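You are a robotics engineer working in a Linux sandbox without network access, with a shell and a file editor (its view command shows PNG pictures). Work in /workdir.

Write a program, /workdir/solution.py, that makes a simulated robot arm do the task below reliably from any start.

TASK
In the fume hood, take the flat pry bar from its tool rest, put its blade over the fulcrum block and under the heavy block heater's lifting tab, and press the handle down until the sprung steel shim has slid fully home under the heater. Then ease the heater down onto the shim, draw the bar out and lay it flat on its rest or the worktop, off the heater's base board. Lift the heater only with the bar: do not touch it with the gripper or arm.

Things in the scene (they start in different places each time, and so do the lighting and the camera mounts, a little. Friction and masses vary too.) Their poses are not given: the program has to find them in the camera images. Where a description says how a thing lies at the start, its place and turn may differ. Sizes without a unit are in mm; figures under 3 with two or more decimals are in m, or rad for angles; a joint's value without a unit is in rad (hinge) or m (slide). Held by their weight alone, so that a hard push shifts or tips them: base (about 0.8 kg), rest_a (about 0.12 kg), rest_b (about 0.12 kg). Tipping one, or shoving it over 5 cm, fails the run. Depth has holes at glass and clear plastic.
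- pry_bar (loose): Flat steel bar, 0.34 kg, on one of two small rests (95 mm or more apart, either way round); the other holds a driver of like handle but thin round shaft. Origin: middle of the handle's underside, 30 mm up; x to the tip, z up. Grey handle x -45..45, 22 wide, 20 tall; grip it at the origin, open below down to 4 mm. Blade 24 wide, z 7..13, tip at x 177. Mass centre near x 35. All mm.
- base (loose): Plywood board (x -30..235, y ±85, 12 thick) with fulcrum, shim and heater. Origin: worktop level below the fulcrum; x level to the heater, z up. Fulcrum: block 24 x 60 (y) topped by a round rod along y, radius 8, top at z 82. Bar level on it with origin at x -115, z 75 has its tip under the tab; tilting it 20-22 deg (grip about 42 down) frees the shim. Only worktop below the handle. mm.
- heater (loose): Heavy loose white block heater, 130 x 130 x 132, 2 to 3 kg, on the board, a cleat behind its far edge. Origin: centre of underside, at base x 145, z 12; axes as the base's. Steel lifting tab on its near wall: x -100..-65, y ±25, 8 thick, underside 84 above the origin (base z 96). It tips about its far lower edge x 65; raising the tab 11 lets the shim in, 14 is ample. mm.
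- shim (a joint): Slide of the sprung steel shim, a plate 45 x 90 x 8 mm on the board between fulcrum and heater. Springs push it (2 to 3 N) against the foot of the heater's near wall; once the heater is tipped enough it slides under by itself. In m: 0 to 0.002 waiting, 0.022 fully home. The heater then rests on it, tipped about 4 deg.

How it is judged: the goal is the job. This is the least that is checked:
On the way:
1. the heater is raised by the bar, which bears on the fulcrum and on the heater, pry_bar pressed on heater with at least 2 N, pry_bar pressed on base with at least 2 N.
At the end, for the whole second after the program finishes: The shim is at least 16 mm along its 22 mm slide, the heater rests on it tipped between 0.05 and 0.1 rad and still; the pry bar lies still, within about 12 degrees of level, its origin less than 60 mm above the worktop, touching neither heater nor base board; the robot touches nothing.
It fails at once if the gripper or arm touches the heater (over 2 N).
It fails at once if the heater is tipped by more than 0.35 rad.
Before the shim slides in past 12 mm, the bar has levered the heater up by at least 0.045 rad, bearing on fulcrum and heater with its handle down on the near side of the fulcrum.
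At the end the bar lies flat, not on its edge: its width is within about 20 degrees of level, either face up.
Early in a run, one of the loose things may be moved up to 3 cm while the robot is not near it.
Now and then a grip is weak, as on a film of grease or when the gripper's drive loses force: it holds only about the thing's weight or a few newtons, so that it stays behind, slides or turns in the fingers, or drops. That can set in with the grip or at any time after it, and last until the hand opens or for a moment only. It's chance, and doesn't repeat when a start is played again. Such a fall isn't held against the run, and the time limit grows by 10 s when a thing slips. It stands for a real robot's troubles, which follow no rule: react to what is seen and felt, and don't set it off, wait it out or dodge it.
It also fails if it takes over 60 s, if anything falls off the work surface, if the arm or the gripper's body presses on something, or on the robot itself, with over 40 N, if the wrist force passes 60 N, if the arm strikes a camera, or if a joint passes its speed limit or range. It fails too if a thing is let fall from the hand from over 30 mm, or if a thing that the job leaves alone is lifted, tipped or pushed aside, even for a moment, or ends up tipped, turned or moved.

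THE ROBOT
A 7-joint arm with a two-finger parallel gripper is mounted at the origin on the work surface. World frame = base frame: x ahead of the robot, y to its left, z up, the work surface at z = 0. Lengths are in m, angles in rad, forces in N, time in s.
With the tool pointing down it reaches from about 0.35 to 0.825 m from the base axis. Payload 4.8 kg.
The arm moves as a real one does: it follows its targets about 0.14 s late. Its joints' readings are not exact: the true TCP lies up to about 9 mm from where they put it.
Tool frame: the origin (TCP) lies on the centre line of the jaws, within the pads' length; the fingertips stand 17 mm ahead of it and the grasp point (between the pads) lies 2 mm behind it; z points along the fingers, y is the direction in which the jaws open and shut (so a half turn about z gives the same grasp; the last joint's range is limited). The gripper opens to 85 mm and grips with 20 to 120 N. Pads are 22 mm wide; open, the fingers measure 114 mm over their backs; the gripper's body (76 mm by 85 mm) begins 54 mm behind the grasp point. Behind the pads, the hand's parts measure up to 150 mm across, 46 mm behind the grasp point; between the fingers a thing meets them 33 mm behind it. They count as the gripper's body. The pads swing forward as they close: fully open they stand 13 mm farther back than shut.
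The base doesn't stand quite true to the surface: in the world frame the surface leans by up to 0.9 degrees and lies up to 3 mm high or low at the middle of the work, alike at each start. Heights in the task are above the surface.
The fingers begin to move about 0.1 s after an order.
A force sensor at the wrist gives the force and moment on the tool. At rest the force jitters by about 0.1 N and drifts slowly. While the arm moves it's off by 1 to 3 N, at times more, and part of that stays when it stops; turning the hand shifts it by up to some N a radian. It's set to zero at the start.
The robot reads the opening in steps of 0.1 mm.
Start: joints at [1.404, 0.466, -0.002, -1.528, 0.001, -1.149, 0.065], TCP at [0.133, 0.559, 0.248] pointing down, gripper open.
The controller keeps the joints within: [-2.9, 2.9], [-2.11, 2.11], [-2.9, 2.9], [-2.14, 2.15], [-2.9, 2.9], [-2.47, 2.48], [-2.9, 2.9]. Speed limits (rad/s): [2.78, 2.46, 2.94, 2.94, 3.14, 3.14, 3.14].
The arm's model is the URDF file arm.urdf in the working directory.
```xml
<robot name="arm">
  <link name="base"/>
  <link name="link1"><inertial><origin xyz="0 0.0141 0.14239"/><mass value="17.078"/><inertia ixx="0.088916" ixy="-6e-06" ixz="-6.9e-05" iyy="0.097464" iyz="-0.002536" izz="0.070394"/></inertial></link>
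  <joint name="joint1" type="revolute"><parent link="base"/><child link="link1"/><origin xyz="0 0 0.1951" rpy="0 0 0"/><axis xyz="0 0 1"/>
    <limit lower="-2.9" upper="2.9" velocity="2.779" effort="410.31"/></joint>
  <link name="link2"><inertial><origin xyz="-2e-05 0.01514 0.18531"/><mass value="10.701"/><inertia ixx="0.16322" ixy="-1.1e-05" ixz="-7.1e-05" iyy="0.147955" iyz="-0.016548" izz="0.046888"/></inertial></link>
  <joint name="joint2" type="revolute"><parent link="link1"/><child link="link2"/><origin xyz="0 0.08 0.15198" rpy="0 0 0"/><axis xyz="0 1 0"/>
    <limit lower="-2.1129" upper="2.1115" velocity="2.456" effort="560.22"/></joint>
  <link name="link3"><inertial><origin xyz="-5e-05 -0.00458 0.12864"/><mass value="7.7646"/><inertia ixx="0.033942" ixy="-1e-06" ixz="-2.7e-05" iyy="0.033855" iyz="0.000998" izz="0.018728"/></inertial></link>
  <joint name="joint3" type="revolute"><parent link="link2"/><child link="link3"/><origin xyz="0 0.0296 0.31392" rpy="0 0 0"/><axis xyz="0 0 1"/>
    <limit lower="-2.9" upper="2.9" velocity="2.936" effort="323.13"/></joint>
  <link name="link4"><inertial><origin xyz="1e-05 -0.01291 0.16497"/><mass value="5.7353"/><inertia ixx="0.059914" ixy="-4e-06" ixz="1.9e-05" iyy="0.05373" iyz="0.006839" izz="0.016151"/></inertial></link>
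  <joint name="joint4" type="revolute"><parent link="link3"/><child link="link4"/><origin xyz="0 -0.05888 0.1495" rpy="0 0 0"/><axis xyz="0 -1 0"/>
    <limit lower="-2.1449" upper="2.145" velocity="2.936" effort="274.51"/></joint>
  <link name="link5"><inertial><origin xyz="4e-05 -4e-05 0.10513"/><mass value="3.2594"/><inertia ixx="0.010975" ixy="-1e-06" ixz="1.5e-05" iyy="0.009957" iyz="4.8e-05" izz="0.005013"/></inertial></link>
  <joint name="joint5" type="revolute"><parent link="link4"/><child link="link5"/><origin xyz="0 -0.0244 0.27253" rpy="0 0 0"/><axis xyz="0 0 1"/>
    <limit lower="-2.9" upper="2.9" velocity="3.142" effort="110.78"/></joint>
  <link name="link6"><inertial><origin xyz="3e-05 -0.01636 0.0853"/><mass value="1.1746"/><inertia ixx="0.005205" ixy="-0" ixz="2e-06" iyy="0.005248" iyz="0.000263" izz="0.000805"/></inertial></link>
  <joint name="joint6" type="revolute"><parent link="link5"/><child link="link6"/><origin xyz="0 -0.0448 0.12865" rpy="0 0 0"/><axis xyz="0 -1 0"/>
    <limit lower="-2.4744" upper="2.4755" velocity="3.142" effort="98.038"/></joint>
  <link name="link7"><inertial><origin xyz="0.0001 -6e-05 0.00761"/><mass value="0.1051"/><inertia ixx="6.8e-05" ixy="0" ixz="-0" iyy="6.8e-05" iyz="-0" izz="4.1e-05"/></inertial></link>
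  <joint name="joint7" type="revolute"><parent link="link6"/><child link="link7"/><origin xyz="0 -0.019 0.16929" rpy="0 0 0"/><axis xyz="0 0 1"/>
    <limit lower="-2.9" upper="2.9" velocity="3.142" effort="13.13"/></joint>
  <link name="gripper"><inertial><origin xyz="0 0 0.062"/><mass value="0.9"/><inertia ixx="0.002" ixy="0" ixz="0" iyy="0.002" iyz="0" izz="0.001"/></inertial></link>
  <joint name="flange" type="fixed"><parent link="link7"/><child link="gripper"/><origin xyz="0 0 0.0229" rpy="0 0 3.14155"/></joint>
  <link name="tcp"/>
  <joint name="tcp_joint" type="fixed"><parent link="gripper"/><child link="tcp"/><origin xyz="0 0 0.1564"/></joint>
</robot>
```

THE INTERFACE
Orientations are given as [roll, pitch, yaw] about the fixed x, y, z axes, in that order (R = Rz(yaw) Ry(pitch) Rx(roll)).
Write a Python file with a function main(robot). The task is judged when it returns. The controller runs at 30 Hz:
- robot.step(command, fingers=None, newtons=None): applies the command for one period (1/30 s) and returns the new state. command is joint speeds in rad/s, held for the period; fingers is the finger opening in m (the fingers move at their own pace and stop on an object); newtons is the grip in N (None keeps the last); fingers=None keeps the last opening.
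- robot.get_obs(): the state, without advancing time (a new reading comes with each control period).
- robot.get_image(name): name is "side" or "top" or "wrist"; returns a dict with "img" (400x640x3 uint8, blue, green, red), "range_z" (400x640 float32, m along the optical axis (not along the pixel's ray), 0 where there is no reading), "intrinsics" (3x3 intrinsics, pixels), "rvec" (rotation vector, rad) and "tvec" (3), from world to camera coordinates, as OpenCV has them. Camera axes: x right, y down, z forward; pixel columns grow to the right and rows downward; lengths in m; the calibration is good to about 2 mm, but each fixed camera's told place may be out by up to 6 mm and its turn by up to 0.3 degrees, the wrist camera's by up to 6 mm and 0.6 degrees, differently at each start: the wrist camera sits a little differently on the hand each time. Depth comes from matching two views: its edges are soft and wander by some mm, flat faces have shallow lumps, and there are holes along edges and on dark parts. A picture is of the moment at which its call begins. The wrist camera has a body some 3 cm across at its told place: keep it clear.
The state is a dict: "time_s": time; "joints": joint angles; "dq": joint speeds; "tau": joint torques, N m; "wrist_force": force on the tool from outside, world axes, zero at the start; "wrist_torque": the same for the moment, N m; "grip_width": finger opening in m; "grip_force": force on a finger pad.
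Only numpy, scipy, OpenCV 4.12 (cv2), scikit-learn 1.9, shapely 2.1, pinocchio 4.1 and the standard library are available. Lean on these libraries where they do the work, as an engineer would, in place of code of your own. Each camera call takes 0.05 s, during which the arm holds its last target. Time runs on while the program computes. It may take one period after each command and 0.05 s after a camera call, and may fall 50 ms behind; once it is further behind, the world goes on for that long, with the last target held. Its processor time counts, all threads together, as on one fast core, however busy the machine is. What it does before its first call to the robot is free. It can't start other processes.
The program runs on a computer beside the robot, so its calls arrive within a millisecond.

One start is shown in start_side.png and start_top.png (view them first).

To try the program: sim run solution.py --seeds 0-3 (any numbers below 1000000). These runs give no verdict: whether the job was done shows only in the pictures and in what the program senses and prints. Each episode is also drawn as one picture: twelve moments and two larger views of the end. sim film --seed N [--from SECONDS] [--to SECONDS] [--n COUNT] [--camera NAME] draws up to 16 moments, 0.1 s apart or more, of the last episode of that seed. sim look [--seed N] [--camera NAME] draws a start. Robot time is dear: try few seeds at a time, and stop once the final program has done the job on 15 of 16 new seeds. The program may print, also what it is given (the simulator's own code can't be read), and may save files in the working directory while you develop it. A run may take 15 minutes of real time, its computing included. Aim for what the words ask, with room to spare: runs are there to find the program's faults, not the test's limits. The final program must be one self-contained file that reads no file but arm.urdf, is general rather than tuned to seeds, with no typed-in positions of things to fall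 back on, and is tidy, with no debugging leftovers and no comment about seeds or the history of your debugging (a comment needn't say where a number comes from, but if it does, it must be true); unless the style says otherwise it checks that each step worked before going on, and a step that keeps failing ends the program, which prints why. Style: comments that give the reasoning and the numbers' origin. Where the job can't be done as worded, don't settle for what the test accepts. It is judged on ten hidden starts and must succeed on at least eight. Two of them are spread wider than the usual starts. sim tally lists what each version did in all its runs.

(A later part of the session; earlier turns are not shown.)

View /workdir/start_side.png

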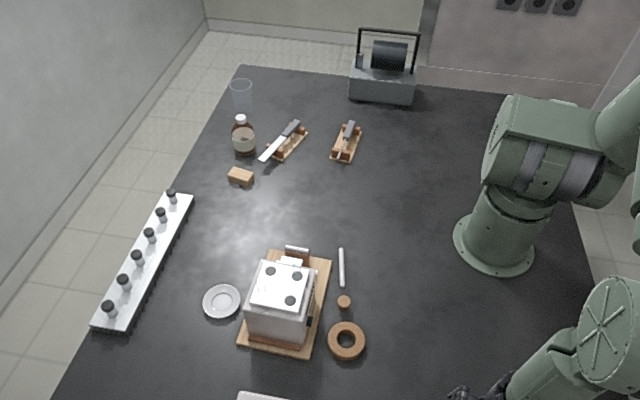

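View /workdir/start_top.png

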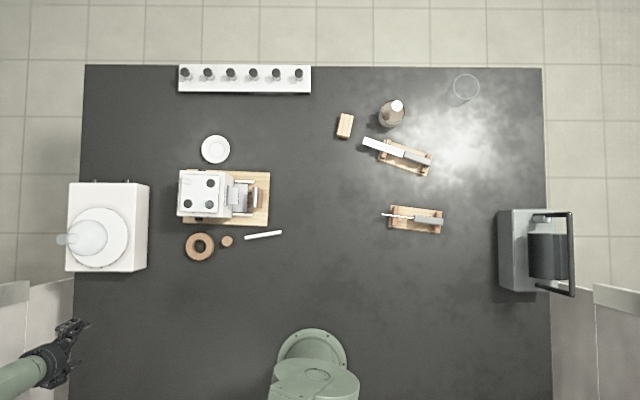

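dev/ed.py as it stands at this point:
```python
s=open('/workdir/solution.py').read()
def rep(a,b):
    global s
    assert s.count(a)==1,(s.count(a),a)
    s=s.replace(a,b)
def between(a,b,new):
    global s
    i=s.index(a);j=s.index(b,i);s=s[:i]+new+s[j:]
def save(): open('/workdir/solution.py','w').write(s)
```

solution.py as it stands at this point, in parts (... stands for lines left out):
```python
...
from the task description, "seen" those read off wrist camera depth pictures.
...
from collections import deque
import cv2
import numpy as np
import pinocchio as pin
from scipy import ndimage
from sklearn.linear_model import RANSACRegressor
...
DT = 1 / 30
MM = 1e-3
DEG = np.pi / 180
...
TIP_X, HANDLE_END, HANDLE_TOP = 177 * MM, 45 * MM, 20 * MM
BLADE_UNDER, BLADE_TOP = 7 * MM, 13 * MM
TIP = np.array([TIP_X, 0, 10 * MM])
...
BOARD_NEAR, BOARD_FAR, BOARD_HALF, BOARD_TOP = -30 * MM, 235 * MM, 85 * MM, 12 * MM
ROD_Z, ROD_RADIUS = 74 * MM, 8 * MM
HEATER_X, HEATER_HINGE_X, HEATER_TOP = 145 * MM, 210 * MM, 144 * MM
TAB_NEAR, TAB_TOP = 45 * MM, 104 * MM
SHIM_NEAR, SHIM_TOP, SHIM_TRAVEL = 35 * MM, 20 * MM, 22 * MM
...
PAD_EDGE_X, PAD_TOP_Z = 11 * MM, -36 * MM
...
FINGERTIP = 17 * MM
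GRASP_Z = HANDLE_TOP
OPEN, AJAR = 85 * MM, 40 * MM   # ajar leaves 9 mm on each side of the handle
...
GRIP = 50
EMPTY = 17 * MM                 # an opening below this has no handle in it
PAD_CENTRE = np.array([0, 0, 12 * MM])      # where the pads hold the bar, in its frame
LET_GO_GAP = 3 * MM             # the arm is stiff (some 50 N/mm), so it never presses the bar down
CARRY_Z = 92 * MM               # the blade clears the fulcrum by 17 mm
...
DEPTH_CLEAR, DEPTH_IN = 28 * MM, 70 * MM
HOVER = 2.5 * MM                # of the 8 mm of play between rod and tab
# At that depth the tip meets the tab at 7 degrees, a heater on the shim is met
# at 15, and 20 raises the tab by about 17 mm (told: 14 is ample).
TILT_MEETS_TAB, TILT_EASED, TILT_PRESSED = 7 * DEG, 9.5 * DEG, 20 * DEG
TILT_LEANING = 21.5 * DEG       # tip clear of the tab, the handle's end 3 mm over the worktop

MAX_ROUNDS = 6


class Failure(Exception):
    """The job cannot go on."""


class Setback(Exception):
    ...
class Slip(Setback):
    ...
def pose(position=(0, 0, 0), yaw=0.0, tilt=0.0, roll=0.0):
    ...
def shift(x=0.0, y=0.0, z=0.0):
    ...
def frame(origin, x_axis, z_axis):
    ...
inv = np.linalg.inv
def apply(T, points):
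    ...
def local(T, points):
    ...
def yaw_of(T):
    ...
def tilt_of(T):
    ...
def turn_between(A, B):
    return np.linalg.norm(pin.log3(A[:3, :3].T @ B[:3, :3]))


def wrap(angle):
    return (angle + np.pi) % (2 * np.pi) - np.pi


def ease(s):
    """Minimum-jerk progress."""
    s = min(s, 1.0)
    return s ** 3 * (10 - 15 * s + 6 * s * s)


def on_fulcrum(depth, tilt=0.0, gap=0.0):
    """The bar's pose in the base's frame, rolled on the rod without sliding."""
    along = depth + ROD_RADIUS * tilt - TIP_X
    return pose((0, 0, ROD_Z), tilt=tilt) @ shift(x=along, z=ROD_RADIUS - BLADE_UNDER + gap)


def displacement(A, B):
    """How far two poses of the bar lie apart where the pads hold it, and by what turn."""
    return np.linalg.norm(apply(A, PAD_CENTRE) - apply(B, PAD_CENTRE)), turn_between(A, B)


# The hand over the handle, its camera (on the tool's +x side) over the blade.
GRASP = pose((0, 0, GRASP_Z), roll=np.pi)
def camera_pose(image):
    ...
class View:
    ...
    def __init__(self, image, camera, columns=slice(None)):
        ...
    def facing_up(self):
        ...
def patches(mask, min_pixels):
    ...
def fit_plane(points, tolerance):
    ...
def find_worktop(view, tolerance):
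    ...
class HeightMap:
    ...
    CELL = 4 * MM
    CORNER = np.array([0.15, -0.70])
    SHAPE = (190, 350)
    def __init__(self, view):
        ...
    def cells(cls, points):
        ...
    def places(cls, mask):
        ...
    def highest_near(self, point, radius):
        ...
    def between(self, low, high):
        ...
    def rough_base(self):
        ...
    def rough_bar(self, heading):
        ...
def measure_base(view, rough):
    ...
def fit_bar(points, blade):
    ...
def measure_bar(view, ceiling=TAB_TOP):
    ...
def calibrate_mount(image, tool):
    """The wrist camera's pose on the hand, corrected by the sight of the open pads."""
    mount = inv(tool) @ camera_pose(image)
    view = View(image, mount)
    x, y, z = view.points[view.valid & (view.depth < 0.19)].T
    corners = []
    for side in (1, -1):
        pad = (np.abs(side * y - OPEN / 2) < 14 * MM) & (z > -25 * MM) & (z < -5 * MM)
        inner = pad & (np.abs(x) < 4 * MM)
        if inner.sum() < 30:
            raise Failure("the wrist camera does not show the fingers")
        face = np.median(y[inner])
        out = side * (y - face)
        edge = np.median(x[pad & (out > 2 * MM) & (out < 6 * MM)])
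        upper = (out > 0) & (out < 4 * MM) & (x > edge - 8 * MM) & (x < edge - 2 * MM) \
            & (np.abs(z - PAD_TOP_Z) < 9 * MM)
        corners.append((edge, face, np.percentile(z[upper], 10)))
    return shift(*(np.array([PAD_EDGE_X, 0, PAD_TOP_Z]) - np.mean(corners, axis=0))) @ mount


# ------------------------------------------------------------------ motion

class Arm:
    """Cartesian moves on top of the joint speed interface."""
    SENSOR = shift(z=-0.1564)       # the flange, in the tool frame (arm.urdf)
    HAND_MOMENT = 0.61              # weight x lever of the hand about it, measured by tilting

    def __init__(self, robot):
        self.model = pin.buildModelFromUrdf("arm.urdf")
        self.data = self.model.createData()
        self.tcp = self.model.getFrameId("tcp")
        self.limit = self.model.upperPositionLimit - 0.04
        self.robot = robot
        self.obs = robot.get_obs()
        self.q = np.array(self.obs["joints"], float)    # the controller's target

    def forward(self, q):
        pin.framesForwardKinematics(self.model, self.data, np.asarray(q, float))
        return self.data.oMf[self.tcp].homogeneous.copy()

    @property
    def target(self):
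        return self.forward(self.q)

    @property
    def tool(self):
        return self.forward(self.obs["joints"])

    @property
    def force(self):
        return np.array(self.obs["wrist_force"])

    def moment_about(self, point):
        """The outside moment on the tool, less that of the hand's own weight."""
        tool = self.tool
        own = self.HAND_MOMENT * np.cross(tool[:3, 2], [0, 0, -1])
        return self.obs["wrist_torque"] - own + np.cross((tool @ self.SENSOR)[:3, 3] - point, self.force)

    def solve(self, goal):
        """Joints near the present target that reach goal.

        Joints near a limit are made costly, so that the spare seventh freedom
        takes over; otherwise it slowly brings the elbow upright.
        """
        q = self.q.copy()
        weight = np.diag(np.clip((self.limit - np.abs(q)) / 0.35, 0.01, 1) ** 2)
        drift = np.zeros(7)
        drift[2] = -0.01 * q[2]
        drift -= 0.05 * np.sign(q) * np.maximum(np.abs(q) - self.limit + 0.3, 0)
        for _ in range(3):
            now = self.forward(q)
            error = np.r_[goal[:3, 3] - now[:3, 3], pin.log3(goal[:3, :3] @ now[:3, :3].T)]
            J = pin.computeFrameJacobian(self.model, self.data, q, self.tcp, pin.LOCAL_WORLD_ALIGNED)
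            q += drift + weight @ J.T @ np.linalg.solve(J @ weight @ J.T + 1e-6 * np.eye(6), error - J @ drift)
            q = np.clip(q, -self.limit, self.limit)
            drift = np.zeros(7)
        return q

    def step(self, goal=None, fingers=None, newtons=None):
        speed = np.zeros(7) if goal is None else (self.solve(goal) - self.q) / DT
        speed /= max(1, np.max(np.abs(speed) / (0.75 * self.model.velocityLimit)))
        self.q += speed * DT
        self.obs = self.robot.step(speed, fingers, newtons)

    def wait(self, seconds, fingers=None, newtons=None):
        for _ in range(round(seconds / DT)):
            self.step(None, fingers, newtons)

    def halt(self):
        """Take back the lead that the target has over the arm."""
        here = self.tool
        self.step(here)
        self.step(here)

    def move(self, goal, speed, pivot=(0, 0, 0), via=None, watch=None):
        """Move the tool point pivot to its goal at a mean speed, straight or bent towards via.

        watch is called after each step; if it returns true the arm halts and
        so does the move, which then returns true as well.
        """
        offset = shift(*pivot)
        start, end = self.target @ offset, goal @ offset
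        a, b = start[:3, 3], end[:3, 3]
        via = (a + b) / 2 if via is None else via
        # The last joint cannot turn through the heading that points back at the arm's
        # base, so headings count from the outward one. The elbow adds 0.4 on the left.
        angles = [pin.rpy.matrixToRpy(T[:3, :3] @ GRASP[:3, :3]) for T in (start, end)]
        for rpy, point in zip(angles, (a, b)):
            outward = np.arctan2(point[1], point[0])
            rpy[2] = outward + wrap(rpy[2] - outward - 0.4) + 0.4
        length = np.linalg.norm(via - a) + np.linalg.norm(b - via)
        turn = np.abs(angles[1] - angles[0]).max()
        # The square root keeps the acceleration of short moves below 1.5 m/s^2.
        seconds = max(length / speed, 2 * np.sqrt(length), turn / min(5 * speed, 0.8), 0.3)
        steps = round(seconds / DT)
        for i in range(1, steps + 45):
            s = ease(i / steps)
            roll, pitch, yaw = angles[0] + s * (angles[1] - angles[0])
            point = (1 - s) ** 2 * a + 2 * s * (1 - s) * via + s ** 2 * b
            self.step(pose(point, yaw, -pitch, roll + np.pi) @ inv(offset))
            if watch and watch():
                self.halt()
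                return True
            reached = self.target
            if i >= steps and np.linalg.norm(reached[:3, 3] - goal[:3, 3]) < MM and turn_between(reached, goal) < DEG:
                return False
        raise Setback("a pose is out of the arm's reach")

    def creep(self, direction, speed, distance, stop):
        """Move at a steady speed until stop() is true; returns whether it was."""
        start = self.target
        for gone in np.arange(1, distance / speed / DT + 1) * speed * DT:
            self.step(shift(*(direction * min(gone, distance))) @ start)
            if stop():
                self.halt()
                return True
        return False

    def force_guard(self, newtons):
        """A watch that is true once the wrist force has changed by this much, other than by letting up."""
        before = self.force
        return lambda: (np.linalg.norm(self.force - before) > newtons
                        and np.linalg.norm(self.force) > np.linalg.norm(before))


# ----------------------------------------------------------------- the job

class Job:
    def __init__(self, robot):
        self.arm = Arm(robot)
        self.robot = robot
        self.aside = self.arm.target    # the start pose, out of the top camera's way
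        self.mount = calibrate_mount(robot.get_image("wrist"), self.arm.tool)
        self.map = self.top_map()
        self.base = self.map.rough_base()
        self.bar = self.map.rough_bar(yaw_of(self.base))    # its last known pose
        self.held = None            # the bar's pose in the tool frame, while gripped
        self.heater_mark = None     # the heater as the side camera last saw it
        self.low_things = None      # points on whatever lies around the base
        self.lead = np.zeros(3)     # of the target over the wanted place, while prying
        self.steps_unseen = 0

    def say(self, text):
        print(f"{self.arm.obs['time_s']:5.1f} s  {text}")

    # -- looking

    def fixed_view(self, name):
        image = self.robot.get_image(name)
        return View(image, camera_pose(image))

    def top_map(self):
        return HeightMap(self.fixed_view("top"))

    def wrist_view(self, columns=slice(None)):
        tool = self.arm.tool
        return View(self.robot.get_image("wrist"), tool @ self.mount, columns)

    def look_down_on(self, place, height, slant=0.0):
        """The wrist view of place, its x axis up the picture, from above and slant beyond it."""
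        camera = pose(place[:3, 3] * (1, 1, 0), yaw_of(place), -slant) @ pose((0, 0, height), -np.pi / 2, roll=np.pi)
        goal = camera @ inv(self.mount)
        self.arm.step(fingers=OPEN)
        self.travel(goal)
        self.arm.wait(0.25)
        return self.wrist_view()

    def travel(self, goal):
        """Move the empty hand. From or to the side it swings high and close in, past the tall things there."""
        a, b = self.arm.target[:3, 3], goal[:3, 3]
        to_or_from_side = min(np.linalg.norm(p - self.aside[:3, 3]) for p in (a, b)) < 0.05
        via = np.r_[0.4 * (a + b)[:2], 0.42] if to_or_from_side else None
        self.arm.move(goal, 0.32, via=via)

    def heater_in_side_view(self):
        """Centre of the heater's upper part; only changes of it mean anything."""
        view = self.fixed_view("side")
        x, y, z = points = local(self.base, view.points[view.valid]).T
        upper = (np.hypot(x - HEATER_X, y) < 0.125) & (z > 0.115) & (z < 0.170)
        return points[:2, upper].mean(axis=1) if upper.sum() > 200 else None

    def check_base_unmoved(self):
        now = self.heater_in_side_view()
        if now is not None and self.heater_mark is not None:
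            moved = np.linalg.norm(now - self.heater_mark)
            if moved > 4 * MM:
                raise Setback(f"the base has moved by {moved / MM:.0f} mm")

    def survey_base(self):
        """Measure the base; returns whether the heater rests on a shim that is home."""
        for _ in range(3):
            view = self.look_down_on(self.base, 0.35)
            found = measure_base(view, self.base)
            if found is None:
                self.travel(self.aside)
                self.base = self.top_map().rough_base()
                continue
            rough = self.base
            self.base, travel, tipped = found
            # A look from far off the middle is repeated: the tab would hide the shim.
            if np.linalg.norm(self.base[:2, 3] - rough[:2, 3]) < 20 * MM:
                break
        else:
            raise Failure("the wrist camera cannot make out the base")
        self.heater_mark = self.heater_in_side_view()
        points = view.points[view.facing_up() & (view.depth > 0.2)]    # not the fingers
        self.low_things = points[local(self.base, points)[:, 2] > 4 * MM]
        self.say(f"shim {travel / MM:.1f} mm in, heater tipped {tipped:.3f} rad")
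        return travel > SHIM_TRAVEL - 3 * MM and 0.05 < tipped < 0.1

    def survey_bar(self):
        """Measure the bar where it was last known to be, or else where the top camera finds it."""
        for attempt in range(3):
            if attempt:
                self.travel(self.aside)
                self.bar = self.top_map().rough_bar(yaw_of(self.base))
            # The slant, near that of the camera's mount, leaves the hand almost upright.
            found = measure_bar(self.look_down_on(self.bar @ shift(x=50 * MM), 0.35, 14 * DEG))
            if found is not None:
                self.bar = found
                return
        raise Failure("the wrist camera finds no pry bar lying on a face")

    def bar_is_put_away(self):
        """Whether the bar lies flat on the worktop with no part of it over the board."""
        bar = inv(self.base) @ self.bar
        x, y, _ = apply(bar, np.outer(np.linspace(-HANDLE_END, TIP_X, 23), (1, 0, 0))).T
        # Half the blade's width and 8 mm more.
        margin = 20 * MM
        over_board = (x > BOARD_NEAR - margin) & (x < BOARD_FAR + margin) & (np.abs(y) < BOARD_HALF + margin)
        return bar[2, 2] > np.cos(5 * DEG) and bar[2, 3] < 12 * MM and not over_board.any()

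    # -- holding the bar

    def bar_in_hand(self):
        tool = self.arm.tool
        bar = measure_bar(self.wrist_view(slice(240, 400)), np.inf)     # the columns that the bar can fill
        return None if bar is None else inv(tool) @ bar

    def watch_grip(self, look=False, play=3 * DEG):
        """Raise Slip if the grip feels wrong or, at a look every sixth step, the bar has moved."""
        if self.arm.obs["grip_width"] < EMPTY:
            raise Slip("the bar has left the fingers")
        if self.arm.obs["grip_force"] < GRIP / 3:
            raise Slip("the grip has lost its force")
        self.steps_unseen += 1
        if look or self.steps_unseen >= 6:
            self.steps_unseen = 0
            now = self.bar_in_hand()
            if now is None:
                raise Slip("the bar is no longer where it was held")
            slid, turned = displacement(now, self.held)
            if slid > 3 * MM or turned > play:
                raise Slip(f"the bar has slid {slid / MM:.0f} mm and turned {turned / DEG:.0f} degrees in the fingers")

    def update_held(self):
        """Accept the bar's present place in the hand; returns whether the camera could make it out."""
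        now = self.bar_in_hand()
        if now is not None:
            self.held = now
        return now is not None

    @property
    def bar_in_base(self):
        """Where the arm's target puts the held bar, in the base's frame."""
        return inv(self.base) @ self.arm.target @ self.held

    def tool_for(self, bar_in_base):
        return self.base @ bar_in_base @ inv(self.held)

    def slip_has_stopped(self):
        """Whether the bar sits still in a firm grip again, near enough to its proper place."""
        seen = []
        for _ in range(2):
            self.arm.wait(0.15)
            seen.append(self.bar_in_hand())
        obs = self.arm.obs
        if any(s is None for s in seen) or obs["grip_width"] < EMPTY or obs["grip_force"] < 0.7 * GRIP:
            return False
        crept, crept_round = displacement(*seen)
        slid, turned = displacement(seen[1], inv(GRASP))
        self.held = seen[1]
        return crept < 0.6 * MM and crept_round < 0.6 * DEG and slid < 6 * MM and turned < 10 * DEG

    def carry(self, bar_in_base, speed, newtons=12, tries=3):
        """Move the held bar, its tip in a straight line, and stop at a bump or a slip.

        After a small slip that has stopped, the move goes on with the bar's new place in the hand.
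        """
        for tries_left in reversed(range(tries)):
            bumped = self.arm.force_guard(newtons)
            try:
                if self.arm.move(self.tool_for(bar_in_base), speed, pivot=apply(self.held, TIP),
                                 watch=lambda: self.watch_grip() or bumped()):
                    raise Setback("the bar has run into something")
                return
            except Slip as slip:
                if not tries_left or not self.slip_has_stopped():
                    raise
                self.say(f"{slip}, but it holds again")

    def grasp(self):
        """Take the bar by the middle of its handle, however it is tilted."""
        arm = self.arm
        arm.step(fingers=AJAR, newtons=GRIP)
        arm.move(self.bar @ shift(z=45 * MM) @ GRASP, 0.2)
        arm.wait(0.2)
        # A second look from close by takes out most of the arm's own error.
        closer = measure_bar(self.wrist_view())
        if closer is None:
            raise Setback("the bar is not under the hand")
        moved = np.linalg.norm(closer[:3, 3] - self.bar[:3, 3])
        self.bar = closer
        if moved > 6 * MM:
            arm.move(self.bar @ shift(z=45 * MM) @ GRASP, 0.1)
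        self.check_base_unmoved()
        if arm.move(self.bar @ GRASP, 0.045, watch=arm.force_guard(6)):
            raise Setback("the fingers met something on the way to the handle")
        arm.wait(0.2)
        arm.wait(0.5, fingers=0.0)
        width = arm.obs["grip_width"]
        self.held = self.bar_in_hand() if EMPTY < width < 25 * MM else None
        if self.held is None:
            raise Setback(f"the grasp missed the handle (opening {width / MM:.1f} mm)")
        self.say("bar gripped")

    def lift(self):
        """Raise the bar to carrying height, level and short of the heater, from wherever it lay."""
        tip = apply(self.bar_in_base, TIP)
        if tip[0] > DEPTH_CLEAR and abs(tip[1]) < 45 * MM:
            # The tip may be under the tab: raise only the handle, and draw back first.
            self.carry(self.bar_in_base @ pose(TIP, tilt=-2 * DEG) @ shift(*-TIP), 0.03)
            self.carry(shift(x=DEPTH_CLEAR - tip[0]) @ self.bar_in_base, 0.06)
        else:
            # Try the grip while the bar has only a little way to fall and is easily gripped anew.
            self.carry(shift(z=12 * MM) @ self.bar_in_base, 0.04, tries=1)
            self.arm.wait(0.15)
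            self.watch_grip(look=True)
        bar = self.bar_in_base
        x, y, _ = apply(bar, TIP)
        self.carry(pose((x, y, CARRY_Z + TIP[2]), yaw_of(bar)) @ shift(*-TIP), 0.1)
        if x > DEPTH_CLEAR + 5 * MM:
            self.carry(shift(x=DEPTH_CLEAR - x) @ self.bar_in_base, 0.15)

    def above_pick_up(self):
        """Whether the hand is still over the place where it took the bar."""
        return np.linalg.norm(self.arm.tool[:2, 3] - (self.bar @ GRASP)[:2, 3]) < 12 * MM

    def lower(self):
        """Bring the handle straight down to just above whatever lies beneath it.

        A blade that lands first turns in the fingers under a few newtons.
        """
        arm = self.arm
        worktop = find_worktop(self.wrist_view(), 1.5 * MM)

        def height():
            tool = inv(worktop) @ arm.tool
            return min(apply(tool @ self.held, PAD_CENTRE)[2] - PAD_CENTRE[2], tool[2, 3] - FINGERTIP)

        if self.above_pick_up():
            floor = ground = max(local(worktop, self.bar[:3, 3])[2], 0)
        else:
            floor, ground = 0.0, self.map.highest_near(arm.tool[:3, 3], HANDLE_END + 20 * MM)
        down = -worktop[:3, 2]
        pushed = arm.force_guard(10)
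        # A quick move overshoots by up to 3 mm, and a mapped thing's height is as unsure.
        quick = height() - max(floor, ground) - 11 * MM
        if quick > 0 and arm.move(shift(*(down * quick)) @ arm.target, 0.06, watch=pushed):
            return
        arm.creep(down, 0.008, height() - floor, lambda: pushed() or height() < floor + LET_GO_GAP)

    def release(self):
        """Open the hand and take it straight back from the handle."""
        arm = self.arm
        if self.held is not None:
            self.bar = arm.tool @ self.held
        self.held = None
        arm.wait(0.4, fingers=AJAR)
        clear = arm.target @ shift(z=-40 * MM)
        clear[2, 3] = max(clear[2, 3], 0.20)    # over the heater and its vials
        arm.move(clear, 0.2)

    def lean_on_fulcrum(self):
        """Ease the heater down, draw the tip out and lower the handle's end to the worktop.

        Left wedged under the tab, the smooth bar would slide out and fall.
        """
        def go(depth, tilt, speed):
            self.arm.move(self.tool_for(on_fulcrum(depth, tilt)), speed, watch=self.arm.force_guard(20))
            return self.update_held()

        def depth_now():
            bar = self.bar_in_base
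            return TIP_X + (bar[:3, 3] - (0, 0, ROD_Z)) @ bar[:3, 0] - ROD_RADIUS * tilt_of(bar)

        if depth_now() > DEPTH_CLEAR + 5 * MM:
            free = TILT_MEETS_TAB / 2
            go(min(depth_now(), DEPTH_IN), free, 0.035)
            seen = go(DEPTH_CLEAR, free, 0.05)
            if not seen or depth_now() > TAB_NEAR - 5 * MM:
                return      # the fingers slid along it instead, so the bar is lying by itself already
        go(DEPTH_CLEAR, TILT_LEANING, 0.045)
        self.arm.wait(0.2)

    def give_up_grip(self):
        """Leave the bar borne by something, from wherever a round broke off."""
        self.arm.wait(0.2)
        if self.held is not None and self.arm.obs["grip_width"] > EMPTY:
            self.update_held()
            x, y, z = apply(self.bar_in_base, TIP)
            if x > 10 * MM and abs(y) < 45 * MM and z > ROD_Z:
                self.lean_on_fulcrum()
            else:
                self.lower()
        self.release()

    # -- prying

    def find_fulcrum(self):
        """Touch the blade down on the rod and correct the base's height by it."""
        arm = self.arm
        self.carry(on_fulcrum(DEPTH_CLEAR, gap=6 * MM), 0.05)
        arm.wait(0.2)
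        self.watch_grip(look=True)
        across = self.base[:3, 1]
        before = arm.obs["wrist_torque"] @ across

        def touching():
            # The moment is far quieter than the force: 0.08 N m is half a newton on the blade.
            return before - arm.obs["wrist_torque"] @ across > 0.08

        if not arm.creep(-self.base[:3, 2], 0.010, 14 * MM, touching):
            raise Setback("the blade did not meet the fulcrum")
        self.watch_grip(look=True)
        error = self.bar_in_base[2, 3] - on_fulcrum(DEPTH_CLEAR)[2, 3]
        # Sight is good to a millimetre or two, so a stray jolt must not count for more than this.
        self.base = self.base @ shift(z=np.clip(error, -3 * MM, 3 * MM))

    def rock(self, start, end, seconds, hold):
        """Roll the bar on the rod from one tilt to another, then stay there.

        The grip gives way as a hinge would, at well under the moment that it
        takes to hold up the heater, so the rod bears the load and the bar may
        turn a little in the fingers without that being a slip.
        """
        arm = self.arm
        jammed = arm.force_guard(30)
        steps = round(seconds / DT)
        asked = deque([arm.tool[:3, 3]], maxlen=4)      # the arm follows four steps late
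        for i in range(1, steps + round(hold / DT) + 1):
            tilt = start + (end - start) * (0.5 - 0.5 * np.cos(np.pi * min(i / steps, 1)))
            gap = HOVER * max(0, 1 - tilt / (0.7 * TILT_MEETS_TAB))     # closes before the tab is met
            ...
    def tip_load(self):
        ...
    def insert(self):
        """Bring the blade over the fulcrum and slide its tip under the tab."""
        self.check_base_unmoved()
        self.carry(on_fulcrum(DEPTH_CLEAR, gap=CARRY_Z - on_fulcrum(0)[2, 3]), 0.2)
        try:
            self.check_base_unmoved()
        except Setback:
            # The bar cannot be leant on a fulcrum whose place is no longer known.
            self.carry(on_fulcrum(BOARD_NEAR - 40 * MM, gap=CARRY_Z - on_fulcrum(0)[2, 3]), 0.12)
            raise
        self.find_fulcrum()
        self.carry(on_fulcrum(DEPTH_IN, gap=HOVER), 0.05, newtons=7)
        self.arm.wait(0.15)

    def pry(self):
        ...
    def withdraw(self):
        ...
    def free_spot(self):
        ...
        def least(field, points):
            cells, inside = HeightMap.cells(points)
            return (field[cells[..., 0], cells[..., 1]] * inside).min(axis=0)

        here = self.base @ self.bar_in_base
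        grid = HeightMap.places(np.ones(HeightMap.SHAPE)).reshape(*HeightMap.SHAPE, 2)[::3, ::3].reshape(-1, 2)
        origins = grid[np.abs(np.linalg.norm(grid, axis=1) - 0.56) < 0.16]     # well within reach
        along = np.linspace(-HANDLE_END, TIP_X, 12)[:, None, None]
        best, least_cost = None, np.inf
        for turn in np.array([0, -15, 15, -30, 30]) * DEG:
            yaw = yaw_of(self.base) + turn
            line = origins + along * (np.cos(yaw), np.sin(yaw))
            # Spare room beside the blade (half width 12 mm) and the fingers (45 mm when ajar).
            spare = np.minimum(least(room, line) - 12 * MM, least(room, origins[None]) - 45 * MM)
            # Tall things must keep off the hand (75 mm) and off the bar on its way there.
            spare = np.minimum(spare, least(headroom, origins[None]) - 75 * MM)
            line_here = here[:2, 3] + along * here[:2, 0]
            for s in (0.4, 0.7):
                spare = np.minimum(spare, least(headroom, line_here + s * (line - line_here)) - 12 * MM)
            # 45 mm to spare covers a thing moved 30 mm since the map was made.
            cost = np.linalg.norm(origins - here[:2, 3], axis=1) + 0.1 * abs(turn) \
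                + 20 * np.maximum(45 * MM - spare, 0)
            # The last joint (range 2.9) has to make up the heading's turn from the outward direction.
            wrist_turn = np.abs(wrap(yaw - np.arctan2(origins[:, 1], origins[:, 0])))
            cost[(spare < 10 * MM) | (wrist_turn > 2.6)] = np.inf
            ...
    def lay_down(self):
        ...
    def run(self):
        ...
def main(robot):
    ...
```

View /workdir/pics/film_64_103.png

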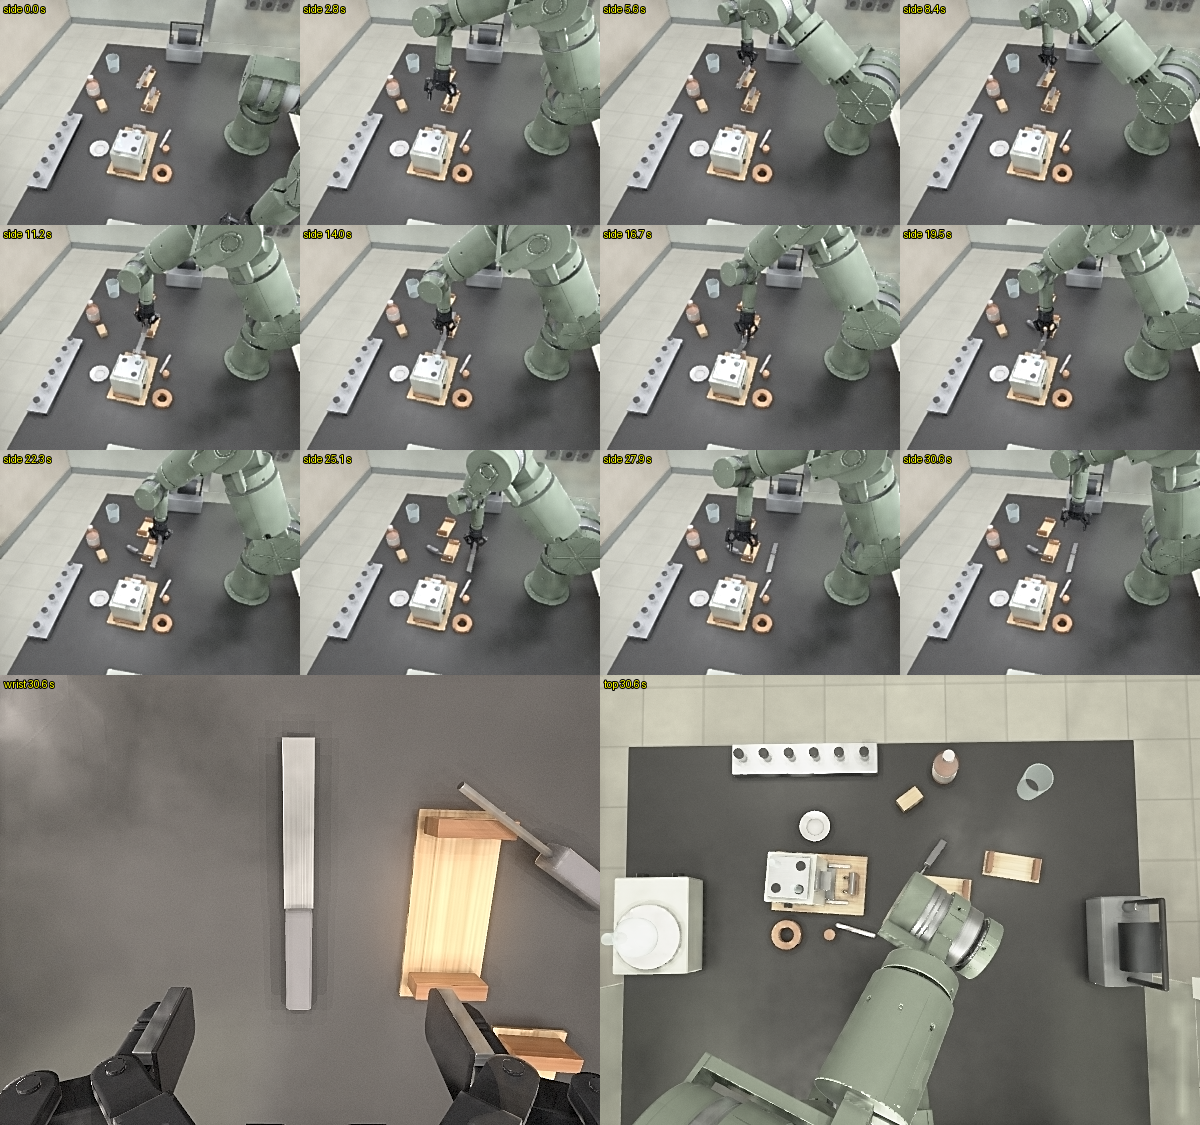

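```bash
cd /workdir; sim film --seed 103 --from 14.6 --to 19.1 --n 16 --camera wrist; cp pics/$(ls -t pics | head -1) m.png; sim look --seed 103 --camera top;  python -c "
import cv2,glob,os
f=max(glob.glob('pics/look*'),key=os.path.getmtime);cv2.imwrite('w.png',cv2.resize(cv2.imread(f)[90:260,150:480],None,fx=4,fy=4,interpolation=cv2.INTER_CUBIC))"
```

View /workdir/m.png

View /workdir/w.png

```text
picture: /workdir/pics/part_4_103.png
picture: /workdir/pics/look_15.png
```

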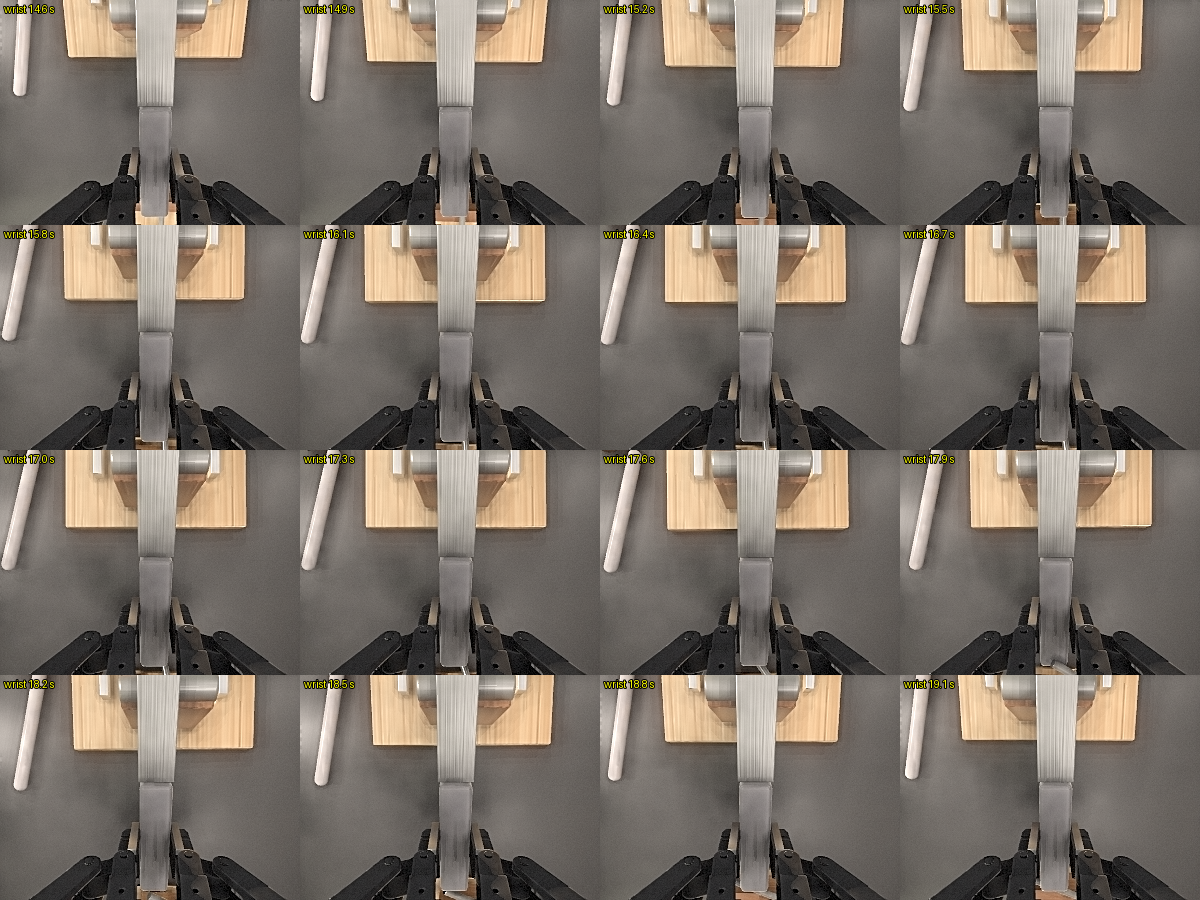

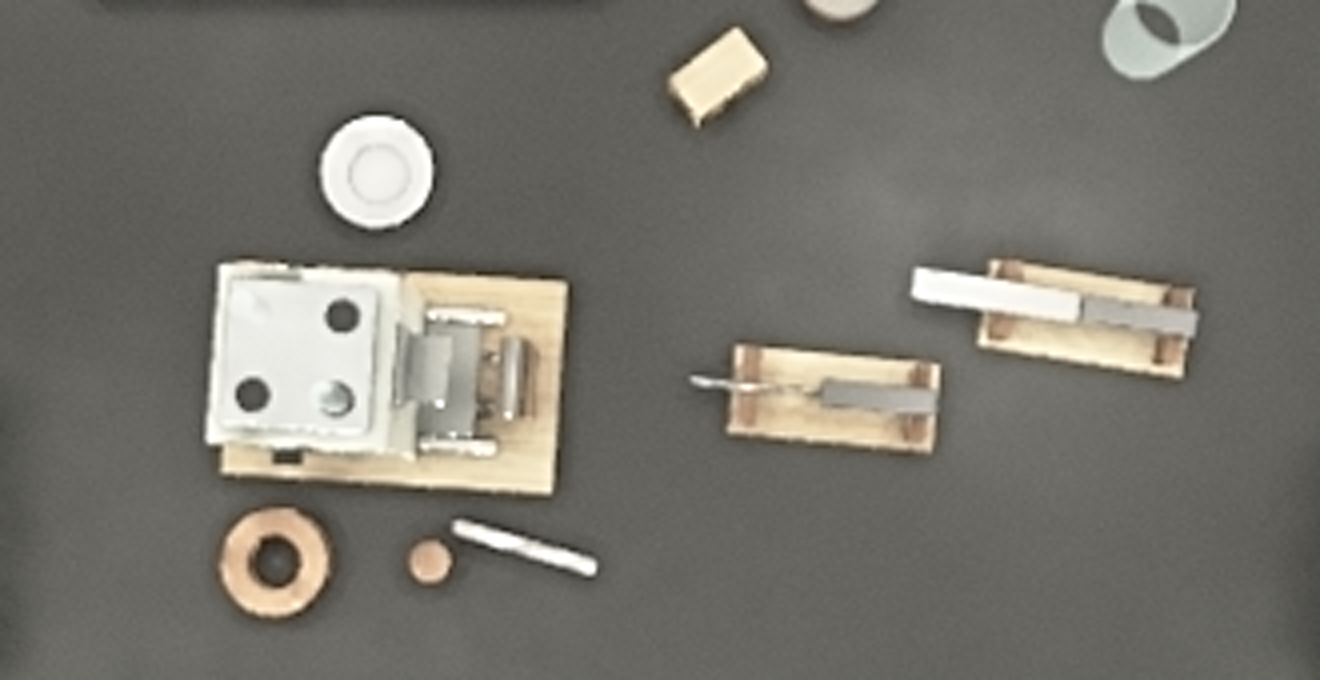

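```bash
cd /workdir; cp solution.py dev/v1.py; python - <<'E'
import sys,re;sys.path.insert(0,'dev')
import ed
from ed import *
between('def on_fulcrum(','def displacement','''def on_fulcrum(depth, tilt, gap, skew):
    """The bar's pose in the base's frame, rolled on the rod without sliding.

    A skewed bar crosses the base's middle line about halfway from rod to tab,
    which keeps the blade on both. It still tilts about the rod's axis.
    """
    rolled = pose((0, -0.55 * DEPTH_IN * np.sin(skew), ROD_Z), tilt=tilt) @ shift(x=ROD_RADIUS * tilt)
    return rolled @ pose(yaw=skew) @ shift(x=depth - TIP_X, z=ROD_RADIUS - BLADE_UNDER + gap)


def room_under(bar, points):
    """How far the tops of things stay from the handle and the fingers, which come down on them from above."""
    x, y, z = local(bar, points).T
    # Half length and half width of the handle, and of the pads with the fingers behind them.
    return min(np.linalg.norm(np.maximum([np.abs(x) - length, np.abs(y) - width, -z], 0), axis=0).min(initial=np.inf)
               for length, width in ((HANDLE_END, 12 * MM), (12 * MM, 30 * MM)))


''')
head,tail=ed.s.split('class Job:')
tail=re.sub(r'(?<![\w.])on_fulcrum\(','self.on_fulcrum(',tail)
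ed.s=head+'class Job:'+tail
rep('''            return TIP_X + (bar[:3, 3] - (0, 0, ROD_Z)) @ bar[:3, 0] - ROD_RADIUS * tilt_of(bar)''',
'''            return local(self.on_fulcrum(0, tilt_of(bar)), bar[:3, 3])[0]''')
rep('''    # -- prying

''','''    # -- prying

    def on_fulcrum(self, depth, tilt=0.0, gap=0.0):
        return on_fulcrum(depth, tilt, gap, self.skew)

    def choose_skew(self):
        """Turn the bar aside on the fulcrum if a rest or the driver reaches under the handle's path."""
        # What the survey saw before the board, less the bar itself where it then lay.
        x, y, z = local(self.bar, self.low_things).T
        own = (x > -HANDLE_END - 10 * MM) & (x < TIP_X + 10 * MM) & (np.abs(y) < 20 * MM) & (z > 9.5 * MM)
        things = local(self.base, self.low_things[~own])
        things = things[things[:, 0] < BOARD_NEAR - 10 * MM]

        def cost(skew):
            pressed = on_fulcrum(DEPTH_IN, TILT_PRESSED + 3 * DEG, 0, skew)
            if wrist_turn(yaw_of(self.base) + skew, (self.base @ pressed)[:2, 3]) > MAX_WRIST_TURN:
                return np.inf
            # Room for leaning the bar on the fulcrum is needed only after a slip, so it counts less.
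            leaning = on_fulcrum(DEPTH_CLEAR, TILT_LEANING, 0, skew)
            return (10 * max(15 * MM - room_under(pressed, things), 0)
                    + max(8 * MM - room_under(leaning, things), 0) + 0.01 * abs(skew))

        # At 20 degrees the blade's edges come within 4 mm of the ends of rod and tab.
        self.skew = min(np.array([0, -5, 5, -10, 10, -15, 15, -20, 20]) * DEG, key=cost)
        room = room_under(self.on_fulcrum(DEPTH_IN, TILT_PRESSED), things)
        if room == 0:
            raise Setback("there is no room to press the handle down")
        if self.skew:
            self.say(f"bar turned {self.skew / DEG:.0f} degrees aside, for {room / MM:.0f} mm of room around the handle")

''')
rep('''        self.check_base_unmoved()
        self.carry(self.on_fulcrum(DEPTH_CLEAR, gap=CARRY_Z - self.on_fulcrum(0)[2, 3]), 0.2)''','''        self.check_base_unmoved()
        self.choose_skew()
        high = CARRY_Z - self.on_fulcrum(0)[2, 3]
        self.carry(self.on_fulcrum(DEPTH_CLEAR, gap=high), 0.2)''')
rep("gap=CARRY_Z - self.on_fulcrum(0)[2, 3]), 0.12)","gap=high), 0.12)")
rep('''            # The last joint (range 2.9) has to make up the heading's turn from the outward direction.
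            wrist_turn = np.abs(wrap(yaw - np.arctan2(origins[:, 1], origins[:, 0])))
            cost[(spare < 10 * MM) | (wrist_turn > 2.6)] = np.inf''','''            cost[(spare < 10 * MM) | (wrist_turn(yaw, origins) > MAX_WRIST_TURN)] = np.inf''')
rep('''def ease(s):''','''def wrist_turn(yaw, places):
    """How far a heading is turned from the outward direction; the last joint has to make that up."""
    return np.abs(wrap(yaw - np.arctan2(places[..., 1], places[..., 0])))


def ease(s):''')
rep("MAX_ROUNDS = 6","MAX_WRIST_TURN = 2.6            # of the last joint's 2.9\nMAX_ROUNDS = 6")
rep('''        self.lead = np.zeros(3)     # of''','''        self.skew = 0.0             # the bar's heading on the fulcrum, from the base's
        self.lead = np.zeros(3)     # of''')
rep('''            view = self.look_down_on(self.base, 0.35)''','''            # From a little before the fulcrum, so that the place for the handle shows too.
            view = self.look_down_on(self.base @ shift(x=-30 * MM), 0.35)''')
ed.save()
E
grep -n "on_fulcrum" solution.py | head -40; python - <<'E'
import pickle,numpy as np
for n in 'A','H','E','F':
    L=pickle.load(open(f'data/r{n}.pkl','rb'));f=[np.linalg.norm(l[0]['wrist_force']) for l in L];i=int(np.argmax(f));print(n,L[i][0]['time_s'],L[i][0]['wrist_force'],L[i][0]['grip_width'])
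E
for sg in 20 -20; do cat > dev/f_S$sg.py <<E
import sys;sys.path.insert(0,'/workdir')
import solution as S
def main(robot):
    S.Job.choose_skew=lambda self:setattr(self,'skew',$sg*S.DEG);S.main(robot)
E
done
sim run solution.py --seeds 103,1 > dev/o1.txt & sim run dev/f_S20.py --seeds 102 > dev/o2.txt & sim run dev/f_S-20.py --seeds 104 > dev/o3.txt & wait; cat dev/o[123].txt
```

```text
137:def on_fulcrum(depth, tilt, gap, skew):
802:    def lean_on_fulcrum(self):
808:            self.arm.move(self.tool_for(self.on_fulcrum(depth, tilt)), speed, watch=self.arm.force_guard(20))
813:            return local(self.on_fulcrum(0, tilt_of(bar)), bar[:3, 3])[0]
831:                self.lean_on_fulcrum()
838:    def on_fulcrum(self, depth, tilt=0.0, gap=0.0):
839:        return on_fulcrum(depth, tilt, gap, self.skew)
850:            pressed = on_fulcrum(DEPTH_IN, TILT_PRESSED + 3 * DEG, 0, skew)
854:            leaning = on_fulcrum(DEPTH_CLEAR, TILT_LEANING, 0, skew)
860:        room = room_under(self.on_fulcrum(DEPTH_IN, TILT_PRESSED), things)
869:        self.carry(self.on_fulcrum(DEPTH_CLEAR, gap=6 * MM), 0.05)
882:        error = self.bar_in_base[2, 3] - self.on_fulcrum(DEPTH_CLEAR)[2, 3]
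900:            goal = self.tool_for(self.on_fulcrum(DEPTH_IN, tilt, gap))
921:        high = CARRY_Z - self.on_fulcrum(0)[2, 3]
922:        self.carry(self.on_fulcrum(DEPTH_CLEAR, gap=high), 0.2)
927:            self.carry(self.on_fulcrum(BOARD_NEAR - 40 * MM, gap=high), 0.12)
930:        self.carry(self.on_fulcrum(DEPTH_IN, gap=HOVER), 0.05, newtons=7)
955:        self.carry(self.on_fulcrum(DEPTH_IN, gap=2 * HOVER), 0.05)
957:        self.carry(self.on_fulcrum(BOARD_NEAR, gap=2 * HOVER), 0.11)
A 16.2667 [-2.83002837  3.03615676 29.80244027] 0.020812
H 6.8917 [-3.13276444  2.10684018 30.72196111] 0.020933
E 28.5833 [ 3.87950019 -9.52235357  8.55946488] 0.020691
F 7.125 [-0.8692994   3.4204674  26.68092198] 0.020812
seed 103: ran (30.23 s, 0.15 s of it while the program computed)
  peaks (forces smoothed over 0.04 s; joint_speed as a share of its limit): {'wrist_N': 14.08, 'joint_speed': 0.67}
  printed:
      3.0 s  shim 1.2 mm in, heater tipped -0.001 rad
      7.4 s  bar gripped
      8.6 s  bar turned -15 degrees aside, for 32 mm of room around the handle
     19.4 s  load on the tip: 12.7 N pressed, 1.7 N eased back
     27.6 s  shim 21.4 mm in, heater tipped 0.075 rad
     28.9 s  done: the heater rests on the shim and the bar lies flat, clear of the board
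seed 1: ran (29.07 s, 0.21 s of it while the program computed)
  peaks (forces smoothed over 0.04 s; joint_speed as a share of its limit): {'wrist_N': 14.37, 'joint_speed': 0.74}
  printed:
      3.1 s  shim 1.0 mm in, heater tipped -0.003 rad
      7.1 s  bar gripped
      8.3 s  bar turned -15 degrees aside, for 31 mm of room around the handle
     17.8 s  load on the tip: 13.6 N pressed, 1.1 N eased back
     26.4 s  shim 21.0 mm in, heater tipped 0.072 rad
     27.7 s  done: the heater rests on the shim and the bar lies flat, clear of the board
seed 1 drawn, picture: /workdir/pics/film_76_1.png
seed 103 drawn, picture: /workdir/pics/film_76_103.png
2 run
seed 102: ran (29.78 s, 0.15 s of it while the program computed)
  peaks (forces smoothed over 0.04 s; joint_speed as a share of its limit): {'wrist_N': 16.95, 'joint_speed': 0.59}
  printed:
      3.2 s  shim 0.3 mm in, heater tipped 0.001 rad
      7.3 s  bar gripped
     18.1 s  load on the tip: 16.9 N pressed, 0.5 N eased back
     27.0 s  shim 21.0 mm in, heater tipped 0.077 rad
     28.4 s  done: the heater rests on the shim and the bar lies flat, clear of the board
seed 102 drawn, picture: /workdir/pics/film_73_102.png
1 run
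seed 104: ran (29.25 s, 0.05 s of it while the program computed)
  peaks (forces smoothed over 0.04 s; joint_speed as a share of its limit): {'wrist_N': 14.25, 'joint_speed': 0.64}
  printed:
      3.1 s  shim 1.4 mm in, heater tipped 0.001 rad
      7.0 s  bar gripped
      8.7 s  the bar has slid 4 mm and turned 7 degrees in the fingers, but it holds again
     18.2 s  load on the tip: 11.6 N pressed, -0.4 N eased back
     26.6 s  shim 21.8 mm in, heater tipped 0.075 rad
     27.9 s  done: the heater rests on the shim and the bar lies flat, clear of the board
seed 104 drawn, picture: /workdir/pics/film_74_104.png
1 run
```

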